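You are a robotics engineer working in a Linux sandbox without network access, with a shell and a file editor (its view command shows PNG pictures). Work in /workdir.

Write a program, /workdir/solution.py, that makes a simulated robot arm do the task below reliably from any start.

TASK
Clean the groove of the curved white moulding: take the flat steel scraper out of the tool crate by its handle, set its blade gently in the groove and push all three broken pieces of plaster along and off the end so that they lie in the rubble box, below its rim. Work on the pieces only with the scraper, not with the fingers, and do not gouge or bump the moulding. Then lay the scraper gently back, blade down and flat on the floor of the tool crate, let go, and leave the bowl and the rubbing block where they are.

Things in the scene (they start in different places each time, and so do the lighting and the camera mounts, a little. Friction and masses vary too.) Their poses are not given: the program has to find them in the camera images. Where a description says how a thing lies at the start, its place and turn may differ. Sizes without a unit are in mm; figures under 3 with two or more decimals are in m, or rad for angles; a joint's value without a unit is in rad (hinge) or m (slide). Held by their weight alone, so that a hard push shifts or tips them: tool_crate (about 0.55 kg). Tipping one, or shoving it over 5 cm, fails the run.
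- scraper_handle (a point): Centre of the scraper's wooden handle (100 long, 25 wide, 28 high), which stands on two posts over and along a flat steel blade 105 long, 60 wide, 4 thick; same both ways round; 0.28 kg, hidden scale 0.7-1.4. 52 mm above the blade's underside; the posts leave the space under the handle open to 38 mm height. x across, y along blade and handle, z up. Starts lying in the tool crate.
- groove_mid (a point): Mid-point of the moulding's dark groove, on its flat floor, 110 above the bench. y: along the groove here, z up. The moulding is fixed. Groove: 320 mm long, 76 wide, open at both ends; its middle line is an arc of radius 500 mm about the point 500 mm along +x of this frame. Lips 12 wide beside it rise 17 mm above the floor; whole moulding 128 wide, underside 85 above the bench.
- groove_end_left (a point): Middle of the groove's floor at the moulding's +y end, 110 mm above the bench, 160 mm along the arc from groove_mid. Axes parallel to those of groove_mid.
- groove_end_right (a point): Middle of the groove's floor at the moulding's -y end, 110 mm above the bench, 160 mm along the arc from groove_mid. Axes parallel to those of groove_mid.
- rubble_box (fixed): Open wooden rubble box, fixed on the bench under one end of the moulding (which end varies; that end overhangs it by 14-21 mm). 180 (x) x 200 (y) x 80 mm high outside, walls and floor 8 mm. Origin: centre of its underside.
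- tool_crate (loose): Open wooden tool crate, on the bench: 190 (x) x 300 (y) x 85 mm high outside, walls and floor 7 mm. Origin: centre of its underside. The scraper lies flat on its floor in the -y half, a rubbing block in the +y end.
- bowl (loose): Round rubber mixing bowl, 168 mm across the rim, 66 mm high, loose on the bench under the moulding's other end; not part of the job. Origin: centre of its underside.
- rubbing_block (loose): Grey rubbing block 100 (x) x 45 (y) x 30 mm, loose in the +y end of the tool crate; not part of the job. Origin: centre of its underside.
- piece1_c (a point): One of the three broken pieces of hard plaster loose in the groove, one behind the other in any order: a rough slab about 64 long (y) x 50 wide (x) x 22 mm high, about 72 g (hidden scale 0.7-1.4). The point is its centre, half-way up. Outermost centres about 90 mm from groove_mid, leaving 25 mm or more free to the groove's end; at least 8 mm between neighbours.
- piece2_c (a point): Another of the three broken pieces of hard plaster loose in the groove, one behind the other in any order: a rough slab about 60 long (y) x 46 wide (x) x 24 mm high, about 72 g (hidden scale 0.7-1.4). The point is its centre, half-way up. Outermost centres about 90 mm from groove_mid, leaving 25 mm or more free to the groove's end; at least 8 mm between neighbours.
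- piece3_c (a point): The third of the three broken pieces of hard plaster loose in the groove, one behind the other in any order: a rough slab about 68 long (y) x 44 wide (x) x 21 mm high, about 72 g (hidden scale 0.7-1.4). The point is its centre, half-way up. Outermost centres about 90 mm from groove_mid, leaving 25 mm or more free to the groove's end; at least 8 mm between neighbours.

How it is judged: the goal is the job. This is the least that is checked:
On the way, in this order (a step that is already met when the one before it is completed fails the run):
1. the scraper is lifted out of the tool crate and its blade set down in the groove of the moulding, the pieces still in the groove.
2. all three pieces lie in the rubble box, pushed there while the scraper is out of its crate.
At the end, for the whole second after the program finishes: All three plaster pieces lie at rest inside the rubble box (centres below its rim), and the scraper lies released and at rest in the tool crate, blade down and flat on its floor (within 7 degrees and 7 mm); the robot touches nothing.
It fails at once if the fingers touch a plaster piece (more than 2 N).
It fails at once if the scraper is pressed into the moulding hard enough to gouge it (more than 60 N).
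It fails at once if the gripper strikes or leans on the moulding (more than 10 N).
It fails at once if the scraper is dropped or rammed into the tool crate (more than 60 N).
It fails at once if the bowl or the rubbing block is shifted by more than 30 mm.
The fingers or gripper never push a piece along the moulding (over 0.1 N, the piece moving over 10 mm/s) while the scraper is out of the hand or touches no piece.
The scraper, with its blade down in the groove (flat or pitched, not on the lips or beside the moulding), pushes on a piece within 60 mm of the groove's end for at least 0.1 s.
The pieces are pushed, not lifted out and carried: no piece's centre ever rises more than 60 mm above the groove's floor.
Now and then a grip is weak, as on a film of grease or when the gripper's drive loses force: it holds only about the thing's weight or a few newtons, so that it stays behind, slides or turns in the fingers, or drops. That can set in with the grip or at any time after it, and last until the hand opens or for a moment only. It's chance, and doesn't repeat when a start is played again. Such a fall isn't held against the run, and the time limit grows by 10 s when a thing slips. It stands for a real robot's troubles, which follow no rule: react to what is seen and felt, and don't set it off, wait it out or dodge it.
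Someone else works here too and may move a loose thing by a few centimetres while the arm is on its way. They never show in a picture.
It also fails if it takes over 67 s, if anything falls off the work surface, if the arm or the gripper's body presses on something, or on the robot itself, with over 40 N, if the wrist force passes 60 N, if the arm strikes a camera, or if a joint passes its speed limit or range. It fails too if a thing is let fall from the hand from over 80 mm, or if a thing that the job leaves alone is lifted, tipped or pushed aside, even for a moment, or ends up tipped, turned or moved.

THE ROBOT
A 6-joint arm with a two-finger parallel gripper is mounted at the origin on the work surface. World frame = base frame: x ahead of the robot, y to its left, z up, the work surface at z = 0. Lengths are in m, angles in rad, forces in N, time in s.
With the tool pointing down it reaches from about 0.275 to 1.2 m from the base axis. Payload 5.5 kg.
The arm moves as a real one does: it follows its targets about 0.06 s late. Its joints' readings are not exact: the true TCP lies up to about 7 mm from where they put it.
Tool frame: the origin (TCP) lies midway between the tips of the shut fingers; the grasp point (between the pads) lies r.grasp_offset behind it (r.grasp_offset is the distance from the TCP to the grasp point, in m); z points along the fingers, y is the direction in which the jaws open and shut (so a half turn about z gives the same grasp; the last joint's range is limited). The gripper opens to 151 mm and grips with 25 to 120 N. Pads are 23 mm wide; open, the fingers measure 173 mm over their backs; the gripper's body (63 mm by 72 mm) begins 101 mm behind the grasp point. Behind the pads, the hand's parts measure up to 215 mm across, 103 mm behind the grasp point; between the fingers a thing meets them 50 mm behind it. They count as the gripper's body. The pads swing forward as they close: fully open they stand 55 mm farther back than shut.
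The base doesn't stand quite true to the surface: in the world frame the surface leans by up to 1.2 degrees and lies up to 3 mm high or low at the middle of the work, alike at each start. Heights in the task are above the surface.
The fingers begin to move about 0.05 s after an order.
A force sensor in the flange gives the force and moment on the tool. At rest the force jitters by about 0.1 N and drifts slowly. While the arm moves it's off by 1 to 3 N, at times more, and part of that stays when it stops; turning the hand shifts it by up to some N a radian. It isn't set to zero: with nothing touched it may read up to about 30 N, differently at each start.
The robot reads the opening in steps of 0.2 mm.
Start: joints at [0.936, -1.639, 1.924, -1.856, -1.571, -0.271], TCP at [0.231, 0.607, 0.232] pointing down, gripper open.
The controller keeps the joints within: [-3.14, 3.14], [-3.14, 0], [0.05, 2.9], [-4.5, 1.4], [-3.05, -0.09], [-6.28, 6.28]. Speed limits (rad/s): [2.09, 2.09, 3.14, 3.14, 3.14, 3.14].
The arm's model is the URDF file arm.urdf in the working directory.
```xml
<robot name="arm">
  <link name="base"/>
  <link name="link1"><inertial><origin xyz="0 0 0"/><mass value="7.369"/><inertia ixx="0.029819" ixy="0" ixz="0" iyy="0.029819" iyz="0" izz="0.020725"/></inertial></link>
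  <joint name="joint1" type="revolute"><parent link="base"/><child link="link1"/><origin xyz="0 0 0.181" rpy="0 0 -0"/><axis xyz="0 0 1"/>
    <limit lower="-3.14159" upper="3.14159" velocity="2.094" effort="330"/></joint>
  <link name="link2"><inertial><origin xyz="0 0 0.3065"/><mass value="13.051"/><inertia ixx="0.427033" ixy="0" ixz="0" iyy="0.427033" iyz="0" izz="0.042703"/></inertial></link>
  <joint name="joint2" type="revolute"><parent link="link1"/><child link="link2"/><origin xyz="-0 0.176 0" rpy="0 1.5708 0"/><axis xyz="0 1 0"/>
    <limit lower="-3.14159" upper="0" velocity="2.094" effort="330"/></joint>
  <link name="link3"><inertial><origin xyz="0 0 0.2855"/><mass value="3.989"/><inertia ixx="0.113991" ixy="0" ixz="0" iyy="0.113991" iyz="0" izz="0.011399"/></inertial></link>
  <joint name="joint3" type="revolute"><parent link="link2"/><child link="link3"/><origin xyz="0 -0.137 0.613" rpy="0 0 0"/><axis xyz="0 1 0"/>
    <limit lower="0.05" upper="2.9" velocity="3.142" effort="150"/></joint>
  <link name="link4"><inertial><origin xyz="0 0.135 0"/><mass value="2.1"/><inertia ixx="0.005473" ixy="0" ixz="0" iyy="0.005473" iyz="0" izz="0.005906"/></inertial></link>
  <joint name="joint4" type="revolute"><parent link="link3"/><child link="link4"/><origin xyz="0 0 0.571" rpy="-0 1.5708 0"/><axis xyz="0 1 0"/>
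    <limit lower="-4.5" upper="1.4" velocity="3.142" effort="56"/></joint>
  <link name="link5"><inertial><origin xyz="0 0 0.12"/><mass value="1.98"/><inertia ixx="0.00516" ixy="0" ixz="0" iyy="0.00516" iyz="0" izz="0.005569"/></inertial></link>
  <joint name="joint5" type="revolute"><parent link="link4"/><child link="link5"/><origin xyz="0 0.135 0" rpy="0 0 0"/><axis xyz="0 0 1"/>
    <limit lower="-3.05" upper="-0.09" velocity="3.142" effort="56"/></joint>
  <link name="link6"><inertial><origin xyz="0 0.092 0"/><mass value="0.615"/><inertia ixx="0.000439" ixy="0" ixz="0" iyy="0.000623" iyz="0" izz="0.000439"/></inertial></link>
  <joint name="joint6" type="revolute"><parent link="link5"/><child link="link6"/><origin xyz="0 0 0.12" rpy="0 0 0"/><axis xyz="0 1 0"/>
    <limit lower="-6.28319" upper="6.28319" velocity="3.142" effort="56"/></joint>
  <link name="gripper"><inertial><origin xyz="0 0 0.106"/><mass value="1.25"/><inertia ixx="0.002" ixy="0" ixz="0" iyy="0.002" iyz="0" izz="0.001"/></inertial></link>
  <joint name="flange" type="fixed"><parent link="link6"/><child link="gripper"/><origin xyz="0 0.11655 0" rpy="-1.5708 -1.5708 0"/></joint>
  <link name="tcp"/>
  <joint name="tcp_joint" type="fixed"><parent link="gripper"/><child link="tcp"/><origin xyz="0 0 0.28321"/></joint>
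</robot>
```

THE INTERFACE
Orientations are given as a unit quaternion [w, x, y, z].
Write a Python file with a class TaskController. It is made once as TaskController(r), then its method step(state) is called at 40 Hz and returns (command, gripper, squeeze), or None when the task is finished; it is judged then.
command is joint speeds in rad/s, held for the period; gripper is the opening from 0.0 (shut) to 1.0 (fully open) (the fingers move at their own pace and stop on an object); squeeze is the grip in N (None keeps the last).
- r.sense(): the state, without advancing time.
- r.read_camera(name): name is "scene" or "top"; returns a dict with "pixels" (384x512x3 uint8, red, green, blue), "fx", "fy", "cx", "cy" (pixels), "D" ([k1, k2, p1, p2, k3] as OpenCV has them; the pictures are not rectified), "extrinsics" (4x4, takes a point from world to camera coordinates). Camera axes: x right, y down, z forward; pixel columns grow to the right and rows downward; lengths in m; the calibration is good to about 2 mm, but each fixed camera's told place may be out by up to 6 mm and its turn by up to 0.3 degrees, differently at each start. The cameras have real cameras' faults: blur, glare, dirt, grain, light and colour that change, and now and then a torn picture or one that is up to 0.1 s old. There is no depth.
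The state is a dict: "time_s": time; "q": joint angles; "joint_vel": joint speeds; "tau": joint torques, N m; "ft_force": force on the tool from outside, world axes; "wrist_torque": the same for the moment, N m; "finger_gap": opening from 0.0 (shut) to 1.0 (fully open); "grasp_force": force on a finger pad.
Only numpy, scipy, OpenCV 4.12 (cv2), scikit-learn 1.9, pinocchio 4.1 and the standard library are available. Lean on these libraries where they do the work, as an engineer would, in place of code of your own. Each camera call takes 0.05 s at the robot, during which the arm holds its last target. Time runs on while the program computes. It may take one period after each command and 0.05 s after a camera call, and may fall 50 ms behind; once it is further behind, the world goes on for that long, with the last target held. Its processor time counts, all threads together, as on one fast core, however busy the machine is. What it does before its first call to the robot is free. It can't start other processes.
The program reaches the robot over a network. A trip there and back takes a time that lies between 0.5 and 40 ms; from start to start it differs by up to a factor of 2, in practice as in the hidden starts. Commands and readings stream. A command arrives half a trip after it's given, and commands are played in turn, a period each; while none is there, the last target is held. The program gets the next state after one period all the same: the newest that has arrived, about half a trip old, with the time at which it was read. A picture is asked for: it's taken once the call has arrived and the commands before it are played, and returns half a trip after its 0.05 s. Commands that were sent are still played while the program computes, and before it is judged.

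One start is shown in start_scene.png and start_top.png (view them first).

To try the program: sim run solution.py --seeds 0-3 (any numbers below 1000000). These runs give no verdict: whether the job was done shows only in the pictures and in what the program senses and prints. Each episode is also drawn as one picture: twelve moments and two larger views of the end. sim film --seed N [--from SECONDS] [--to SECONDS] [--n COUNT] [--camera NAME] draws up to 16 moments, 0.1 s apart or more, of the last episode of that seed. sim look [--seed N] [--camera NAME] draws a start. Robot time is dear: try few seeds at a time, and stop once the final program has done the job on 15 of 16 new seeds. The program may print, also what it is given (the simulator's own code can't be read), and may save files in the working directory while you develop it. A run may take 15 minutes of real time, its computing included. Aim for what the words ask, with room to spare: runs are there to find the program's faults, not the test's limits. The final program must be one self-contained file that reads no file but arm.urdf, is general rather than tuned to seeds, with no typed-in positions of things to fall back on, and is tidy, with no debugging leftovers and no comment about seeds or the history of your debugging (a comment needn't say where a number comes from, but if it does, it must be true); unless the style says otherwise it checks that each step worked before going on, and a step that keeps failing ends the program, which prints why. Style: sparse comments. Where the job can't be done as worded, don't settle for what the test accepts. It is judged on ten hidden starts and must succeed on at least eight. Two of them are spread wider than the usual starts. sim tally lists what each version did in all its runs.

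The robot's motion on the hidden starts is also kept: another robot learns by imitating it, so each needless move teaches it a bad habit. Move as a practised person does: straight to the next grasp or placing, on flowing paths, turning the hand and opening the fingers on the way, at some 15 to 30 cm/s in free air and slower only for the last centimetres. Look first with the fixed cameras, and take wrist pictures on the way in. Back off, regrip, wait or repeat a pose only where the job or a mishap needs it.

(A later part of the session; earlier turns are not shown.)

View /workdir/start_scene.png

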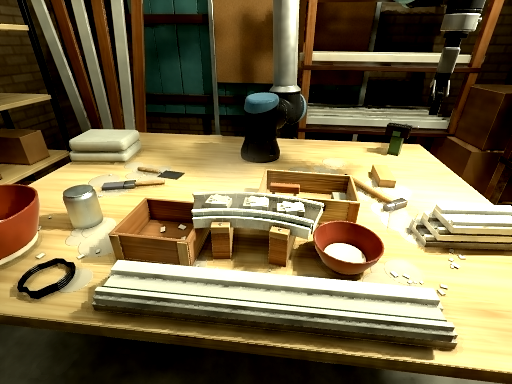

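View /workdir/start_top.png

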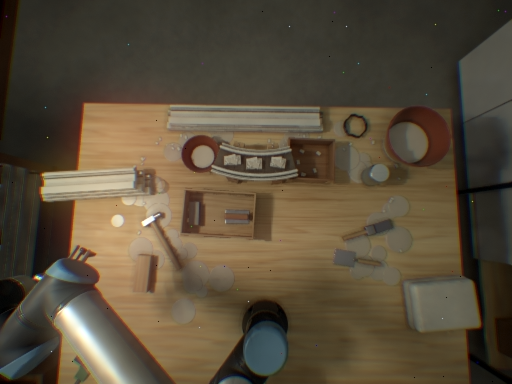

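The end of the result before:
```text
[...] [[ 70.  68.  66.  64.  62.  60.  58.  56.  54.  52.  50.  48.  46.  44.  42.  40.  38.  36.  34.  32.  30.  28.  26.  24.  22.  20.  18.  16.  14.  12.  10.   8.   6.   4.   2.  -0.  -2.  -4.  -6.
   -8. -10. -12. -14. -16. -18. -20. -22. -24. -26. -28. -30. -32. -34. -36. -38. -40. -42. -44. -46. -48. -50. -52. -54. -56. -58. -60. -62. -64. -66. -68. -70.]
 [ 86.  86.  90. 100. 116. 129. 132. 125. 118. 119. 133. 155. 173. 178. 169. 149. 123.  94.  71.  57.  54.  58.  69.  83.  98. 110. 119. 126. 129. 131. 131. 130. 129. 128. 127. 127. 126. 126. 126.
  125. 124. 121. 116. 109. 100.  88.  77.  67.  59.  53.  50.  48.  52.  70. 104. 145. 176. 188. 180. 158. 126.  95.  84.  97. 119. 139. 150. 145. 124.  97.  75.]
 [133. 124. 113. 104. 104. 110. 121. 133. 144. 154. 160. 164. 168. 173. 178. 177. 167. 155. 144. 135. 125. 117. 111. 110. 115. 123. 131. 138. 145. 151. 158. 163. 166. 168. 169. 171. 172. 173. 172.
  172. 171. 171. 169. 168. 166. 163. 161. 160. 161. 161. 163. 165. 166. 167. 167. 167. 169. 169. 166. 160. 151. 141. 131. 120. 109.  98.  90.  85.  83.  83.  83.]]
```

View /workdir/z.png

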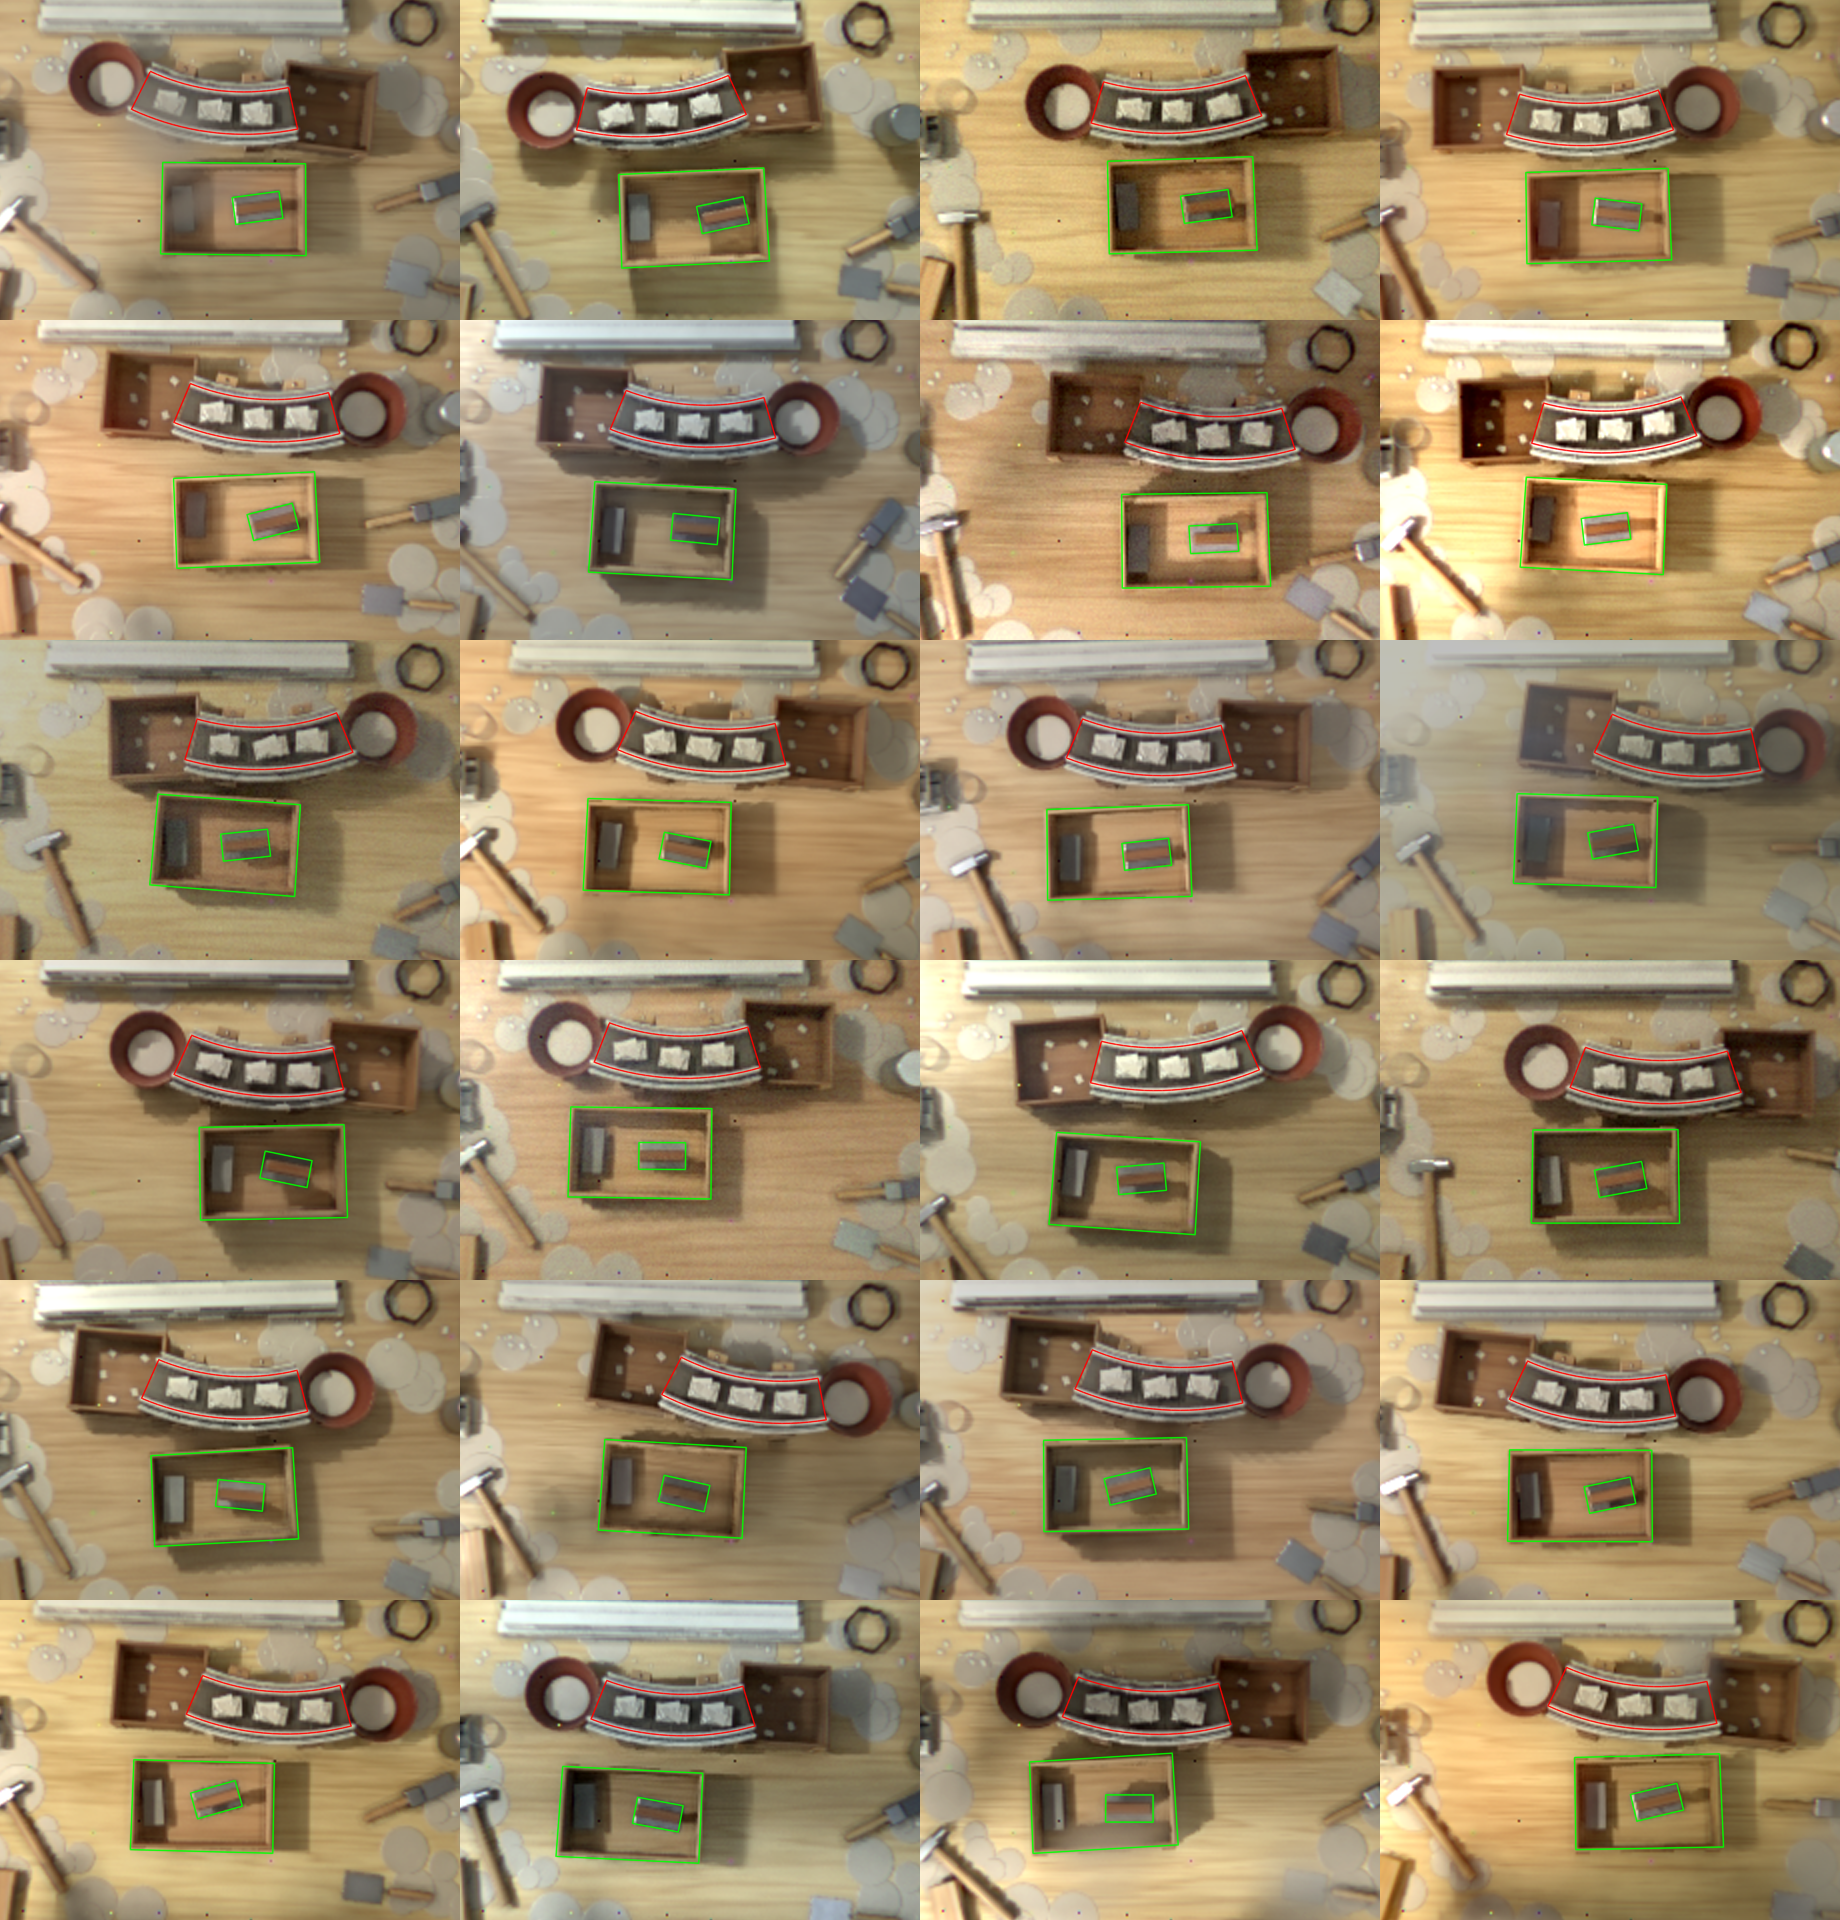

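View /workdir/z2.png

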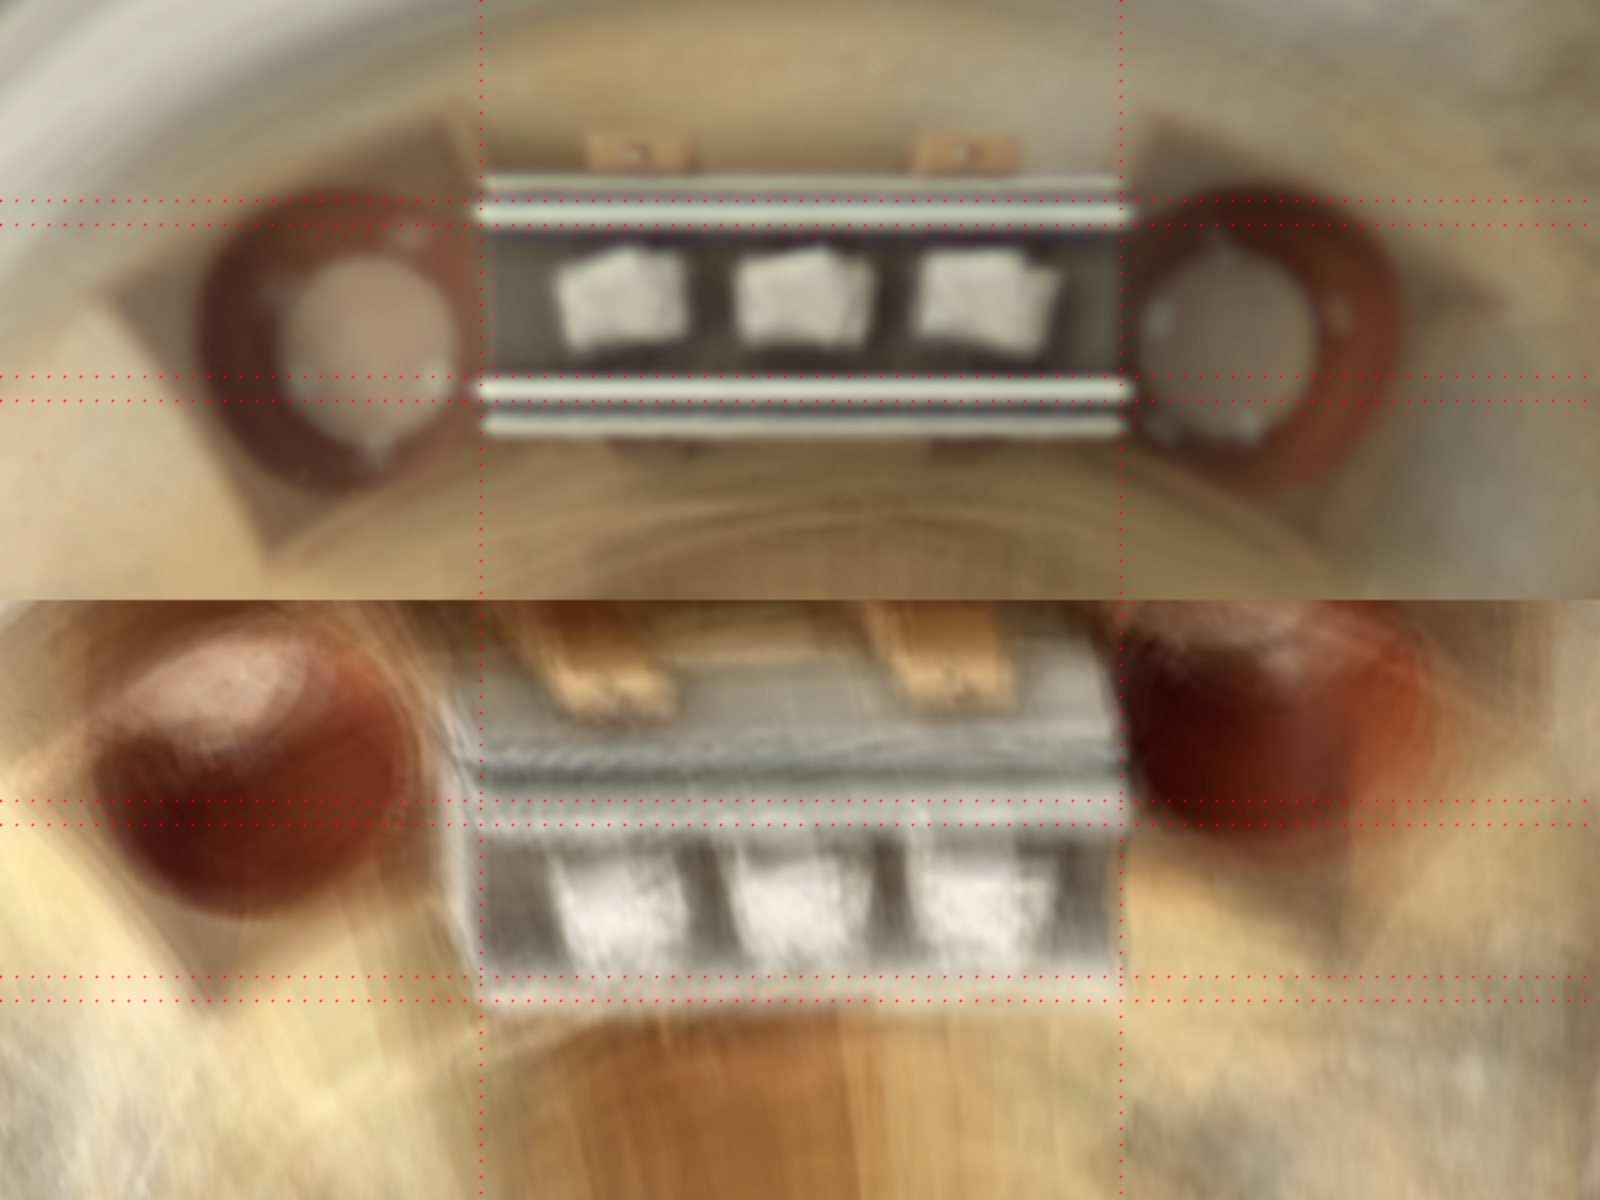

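```bash
cd /workdir; cat vis.py > p1.py; cat >> p1.py <<'E'
import pinocchio as pin, pickle, time
DT=0.025
SC=np.array([1,1,1,0.2])
class TaskController:
    def __init__(s,r):
        s.r=r; s.m=pin.buildModelFromUrdf('arm.urdf'); s.d=s.m.createData(); s.f=s.m.getFrameId('tcp'); s.gen=None; s.log=[]; s.pics=[]; s.tag=''
    def fk(s,q):
        pin.framesForwardKinematics(s.m,s.d,q); return s.d.oMf[s.f].copy()
    def step(s,st):
        s.st=st
        if s.gen is None:
            s.q=st['q'].copy(); T=s.fk(s.q); print(T.rotation.round(2))
            y=T.rotation[:,1]; k=np.sign(y[0]); yaw=np.arctan2(k*y[1],k*y[0])
            s.R0=np.array([[0,k,0],[k,0,0],[0,0,-1.]]); s.up=np.array([0,0,HANDLE_Z-s.r.grasp_offset])
            s.p=np.r_[T.translation-s.up,yaw]; s.v=np.zeros(4); s.g=1.; s.gen=s.run()
        try: next(s.gen)
        except StopIteration:
            pickle.dump((s.log,s.pics,s.info),open('/workdir/data/r%d.pkl'%int(time.time()*1000),'wb')); return None
        q=s.q.copy()
        for _ in range(2):
            T=s.fk(q); e=np.r_[s.p[:3]+s.up-T.translation,pin.log3(rot_z(s.p[3])@s.R0@T.rotation.T)]
            q+=np.linalg.solve(pin.computeFrameJacobian(s.m,s.d,q,s.f,pin.LOCAL_WORLD_ALIGNED),e)
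        v=(q-s.q)/DT; s.q=q
        s.log.append(dict(st,p=s.p.copy(),x=s.fk(st['q']).translation-s.up,g=s.g,tag=s.tag))
        return v,s.g,60.
    def go(s,t,v=.28,blend=0,until=None,vend=0):
        while True:
            d=(t-s.p)*SC;n=np.linalg.norm(d)
            if n<max(blend,2e-4): return False
            if until and until(): s.v*=0; return True
            w=d/n*min(v,np.sqrt(vend**2+2*.5*n),vend+n/.07)-s.v
            s.v+=w*min(1,.9*DT/(np.linalg.norm(w)+1e-9)); s.p=s.p+s.v/SC*DT; yield
    def wait(s,t):
        s.v*=0
        for _ in range(int(t/DT)): yield
    def snap(s):
        s.pics.append((s.tag,s.st,s.p.copy(),s.r.read_camera('top'),s.r.read_camera('scene')))
    def run(s):
        s.snap()
        p=Picture([s.r.read_camera('top') for _ in range(3)],TOP_FRINGE)
        m=find_moulding(p)[-1];sc=find_scraper(p)[-1];cr=find_crate(p)[-1]
        w=[p.sample(p.warmth,place(m,arc(k*np.linspace(.19,.23,5)[:,None],np.linspace(-.04,0,5),.017))).mean() for k in(-1,1)]
        k=1 if w[1]>w[0] else -1; s.info=(m,sc,cr,k); print(s.info)
        Z=np.array([0,0,1,0.]); F=lambda:s.st['ft_force']
        s.tag='appr'; s.g=.07/.151
        for b in (.3,.2,.12,.05):
            yield from s.go(sc+Z*.09,blend=b); s.snap()
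        yield from s.go(sc,.15); yield from s.wait(.3)
        s.tag='close'
        while s.g>0: s.g=max(0,s.g-.06/.151*DT); yield
        yield from s.wait(.3); s.snap()
        s.tag='lift'; G=lambda a:np.r_[place(m,arc(k*a,.0014)),m[3]-k*a/ARC_R]
        yield from s.go(sc+Z*.17,blend=.04); a=-.16+.02-BLADE_HALF
        yield from s.go(G(a)+Z*.06,blend=.1); s.snap()
        yield from s.go(G(a)+Z*.06,blend=.03)
        yield from s.go(G(a)+Z*.03); yield from s.wait(.4); s.snap(); f0=F().copy()
        s.tag='down'; yield from s.go(G(a)-Z*.015,.02,until=lambda:F()[2]-f0[2]>3)
        yield from s.wait(.4); dz=s.p[2]-.11; print('dz',dz,F()-f0); s.snap()
        if dz>.011: return
        s.tag='push'; v=0; dx=0;n=0
        while a<.16-BLADE_HALF:
            v=min(v+.3*DT,.08); a+=v*DT; f=F()-f0
            dz+=np.clip((f[2]-4)*.0003,-.003,.01)*DT; dx+=np.sign(f[0])*max(abs(f[0])-3,0)*.001*DT
            s.p=G(a)+[dx,0,dz,0]; yield
            n+=1
            if n%60==0:s.snap()
        yield from s.wait(.4); s.snap(); s.tag='back'
        yield from s.go(s.p+Z*.06,blend=.03); s.snap()
        t=np.r_[place(cr,[0,-.035,0]),cr[3]]
        yield from s.go(t+Z*.16,blend=.04); s.snap(); yield from s.go(t+Z*.015); yield from s.wait(.2); f0=F().copy(); s.tag='place'
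        yield from s.go(t-Z*.015,.02,until=lambda:F()[2]-f0[2]>3); yield from s.wait(.3); print('dz',s.p[2]-.007,F()-f0)
        s.g=.06/.151; yield from s.wait(.5); yield from s.go(s.p+Z*.1); s.snap()
E
sim run p1.py --seeds 0-2
cat > pl.py <<'E'
import pickle,sys,numpy as np,cv2
def plot(log,t0=0,t1=99,W=1800):
    log=[l for l in log if t0<=l['time_s']<=t1]
    t=np.array([l['time_s'] for l in log]);A=lambda k:np.array([l[k] for l in log])
    rows=[('F',A('ft_force')-A('ft_force')[0]),('M',A('wrist_torque')-A('wrist_torque')[0]),('gap,cmd,gf',np.c_[A('finger_gap')*151,A('g')*151,A('grasp_force')]),('z cmd,meas',np.c_[A('p')[:,2],A('x')[:,2]]*1e3)]
    out=[];X=lambda u:60+(u-t[0])/(t[-1]-t[0])*(W-70)
    for n,y in rows:
        H=330 if n in 'FM' else 200;im=np.full((H,W,3),255,'u1');lo,hi=y.min(),y.max();Y=lambda v:H-10-(v-lo)/(hi-lo+1e-9)*(H-25)
        for v in np.linspace(lo,hi,7): cv2.line(im,(60,int(Y(v))),(W,int(Y(v))),(225,)*3);cv2.putText(im,'%.2f'%v,(0,int(Y(v))),0,.4,0)
        for u in np.arange(np.ceil(t[0]),t[-1],1 if t[-1]-t[0]>6 else .25): cv2.line(im,(int(X(u)),0),(int(X(u)),H),(225,)*3);cv2.putText(im,'%g'%u,(int(X(u)),H-1),0,.4,0)
        for j in range(y.shape[1]): cv2.polylines(im,[np.c_[X(t),Y(y[:,j])].astype('i4')],False,[(0,0,255),(0,150,0),(255,0,0)][j],1,cv2.LINE_AA)
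        for i in range(1,len(log)):
            if log[i]['tag']!=log[i-1]['tag']: cv2.putText(im,'|'+log[i]['tag'],(int(X(t[i])),25),0,.45,0)
        cv2.putText(im,n,(70,12),0,.5,0);out.append(im)
    return np.vstack(out)
E
python3 -c "
from pl import *;import glob
R=[pickle.load(open(f,'rb')) for f in sorted(glob.glob('data/r*.pkl'))]
cv2.imwrite('z.png',np.vstack([plot(r[0],2) for r in R[:2]]))
ims=[np.vstack([p[3]['pixels'][70:310,110:410],p[4]['pixels'][60:300,110:410]])[...,::-1] for r in R for p in r[1]]
ims+=[ims[0]*0]*(-len(ims)%7)
cv2.imwrite('z2.png',np.vstack([np.hstack(ims[i:i+7]) for i in range(0,len(ims),7)][:4]))"
```

View /workdir/z.png

View /workdir/z2.png

```text
seed 0: ran (22.84 s, 1.2 s of it while the program computed)
  peaks (forces smoothed over 0.04 s; joint_speed as a share of its limit): {'wrist_N': 16.81, 'joint_speed': 0.35}
  printed:
    [[ 0.36  0.93 -0.  ]
     [ 0.93 -0.36 -0.  ]
     [-0.    0.   -1.  ]]
    (array([ 0.62692632,  0.04451555,  0.11      , -0.11036307]), array([ 0.43364934, -0.04790514,  0.007     ,  0.14458393]), array([4.30000000e-01, 5.00000000e-03, 7.00000000e-03, 3.33066907e-16]), -1)
    dz 0.006676402351950397 [-3.07376324  1.21237382 11.64705417]
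    dz 0.00016765000000844733 [-4.31966513  1.9664825  18.28286167]
seed 1: ran (23.12 s, 1.25 s of it while the program computed)
  peaks (forces smoothed over 0.04 s; joint_speed as a share of its limit): {'wrist_N': 17.0, 'joint_speed': 0.36}
  printed:
    [[ 0.36  0.93  0.  ]
     [ 0.93 -0.36 -0.  ]
     [-0.    0.   -1.  ]]
    (array([0.62024409, 0.06561271, 0.11      , 0.10581604]), array([ 0.42138282, -0.06948575,  0.007     ,  0.21190849]), array([ 0.415, -0.004,  0.007,  0.06 ]), -1)
    dz 0.006678478553162628 [-3.33164253  0.59288437  8.83219274]
    dz 0.00016763533529692235 [-3.69973274  1.24756408 17.10367537]
seed 2: ran (22.86 s, 1.19 s of it while the program computed)
  peaks (forces smoothed over 0.04 s; joint_speed as a share of its limit): {'wrist_N': 12.57, 'joint_speed': 0.36}
  printed:
    [[ 0.36  0.93  0.  ]
     [ 0.93 -0.36 -0.  ]
     [-0.    0.   -1.  ]]
    (array([ 0.61662726, -0.01317546,  0.11      ,  0.0389573 ]), array([ 0.42900995, -0.08221502,  0.007     ,  0.14074529]), array([ 0.43 , -0.025,  0.007,  0.03 ]), -1)
    dz 0.0061762960479285894 [-2.65988826  0.86205032  9.47256282]
    dz 0.0006707405570045774 [-2.54134651  0.99469257 13.23977138]
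seed 0 drawn, picture: /workdir/pics/film_27_0.png
seed 1 drawn, picture: /workdir/pics/film_27_1.png
seed 2 drawn, picture: /workdir/pics/film_27_2.png
3 run
```

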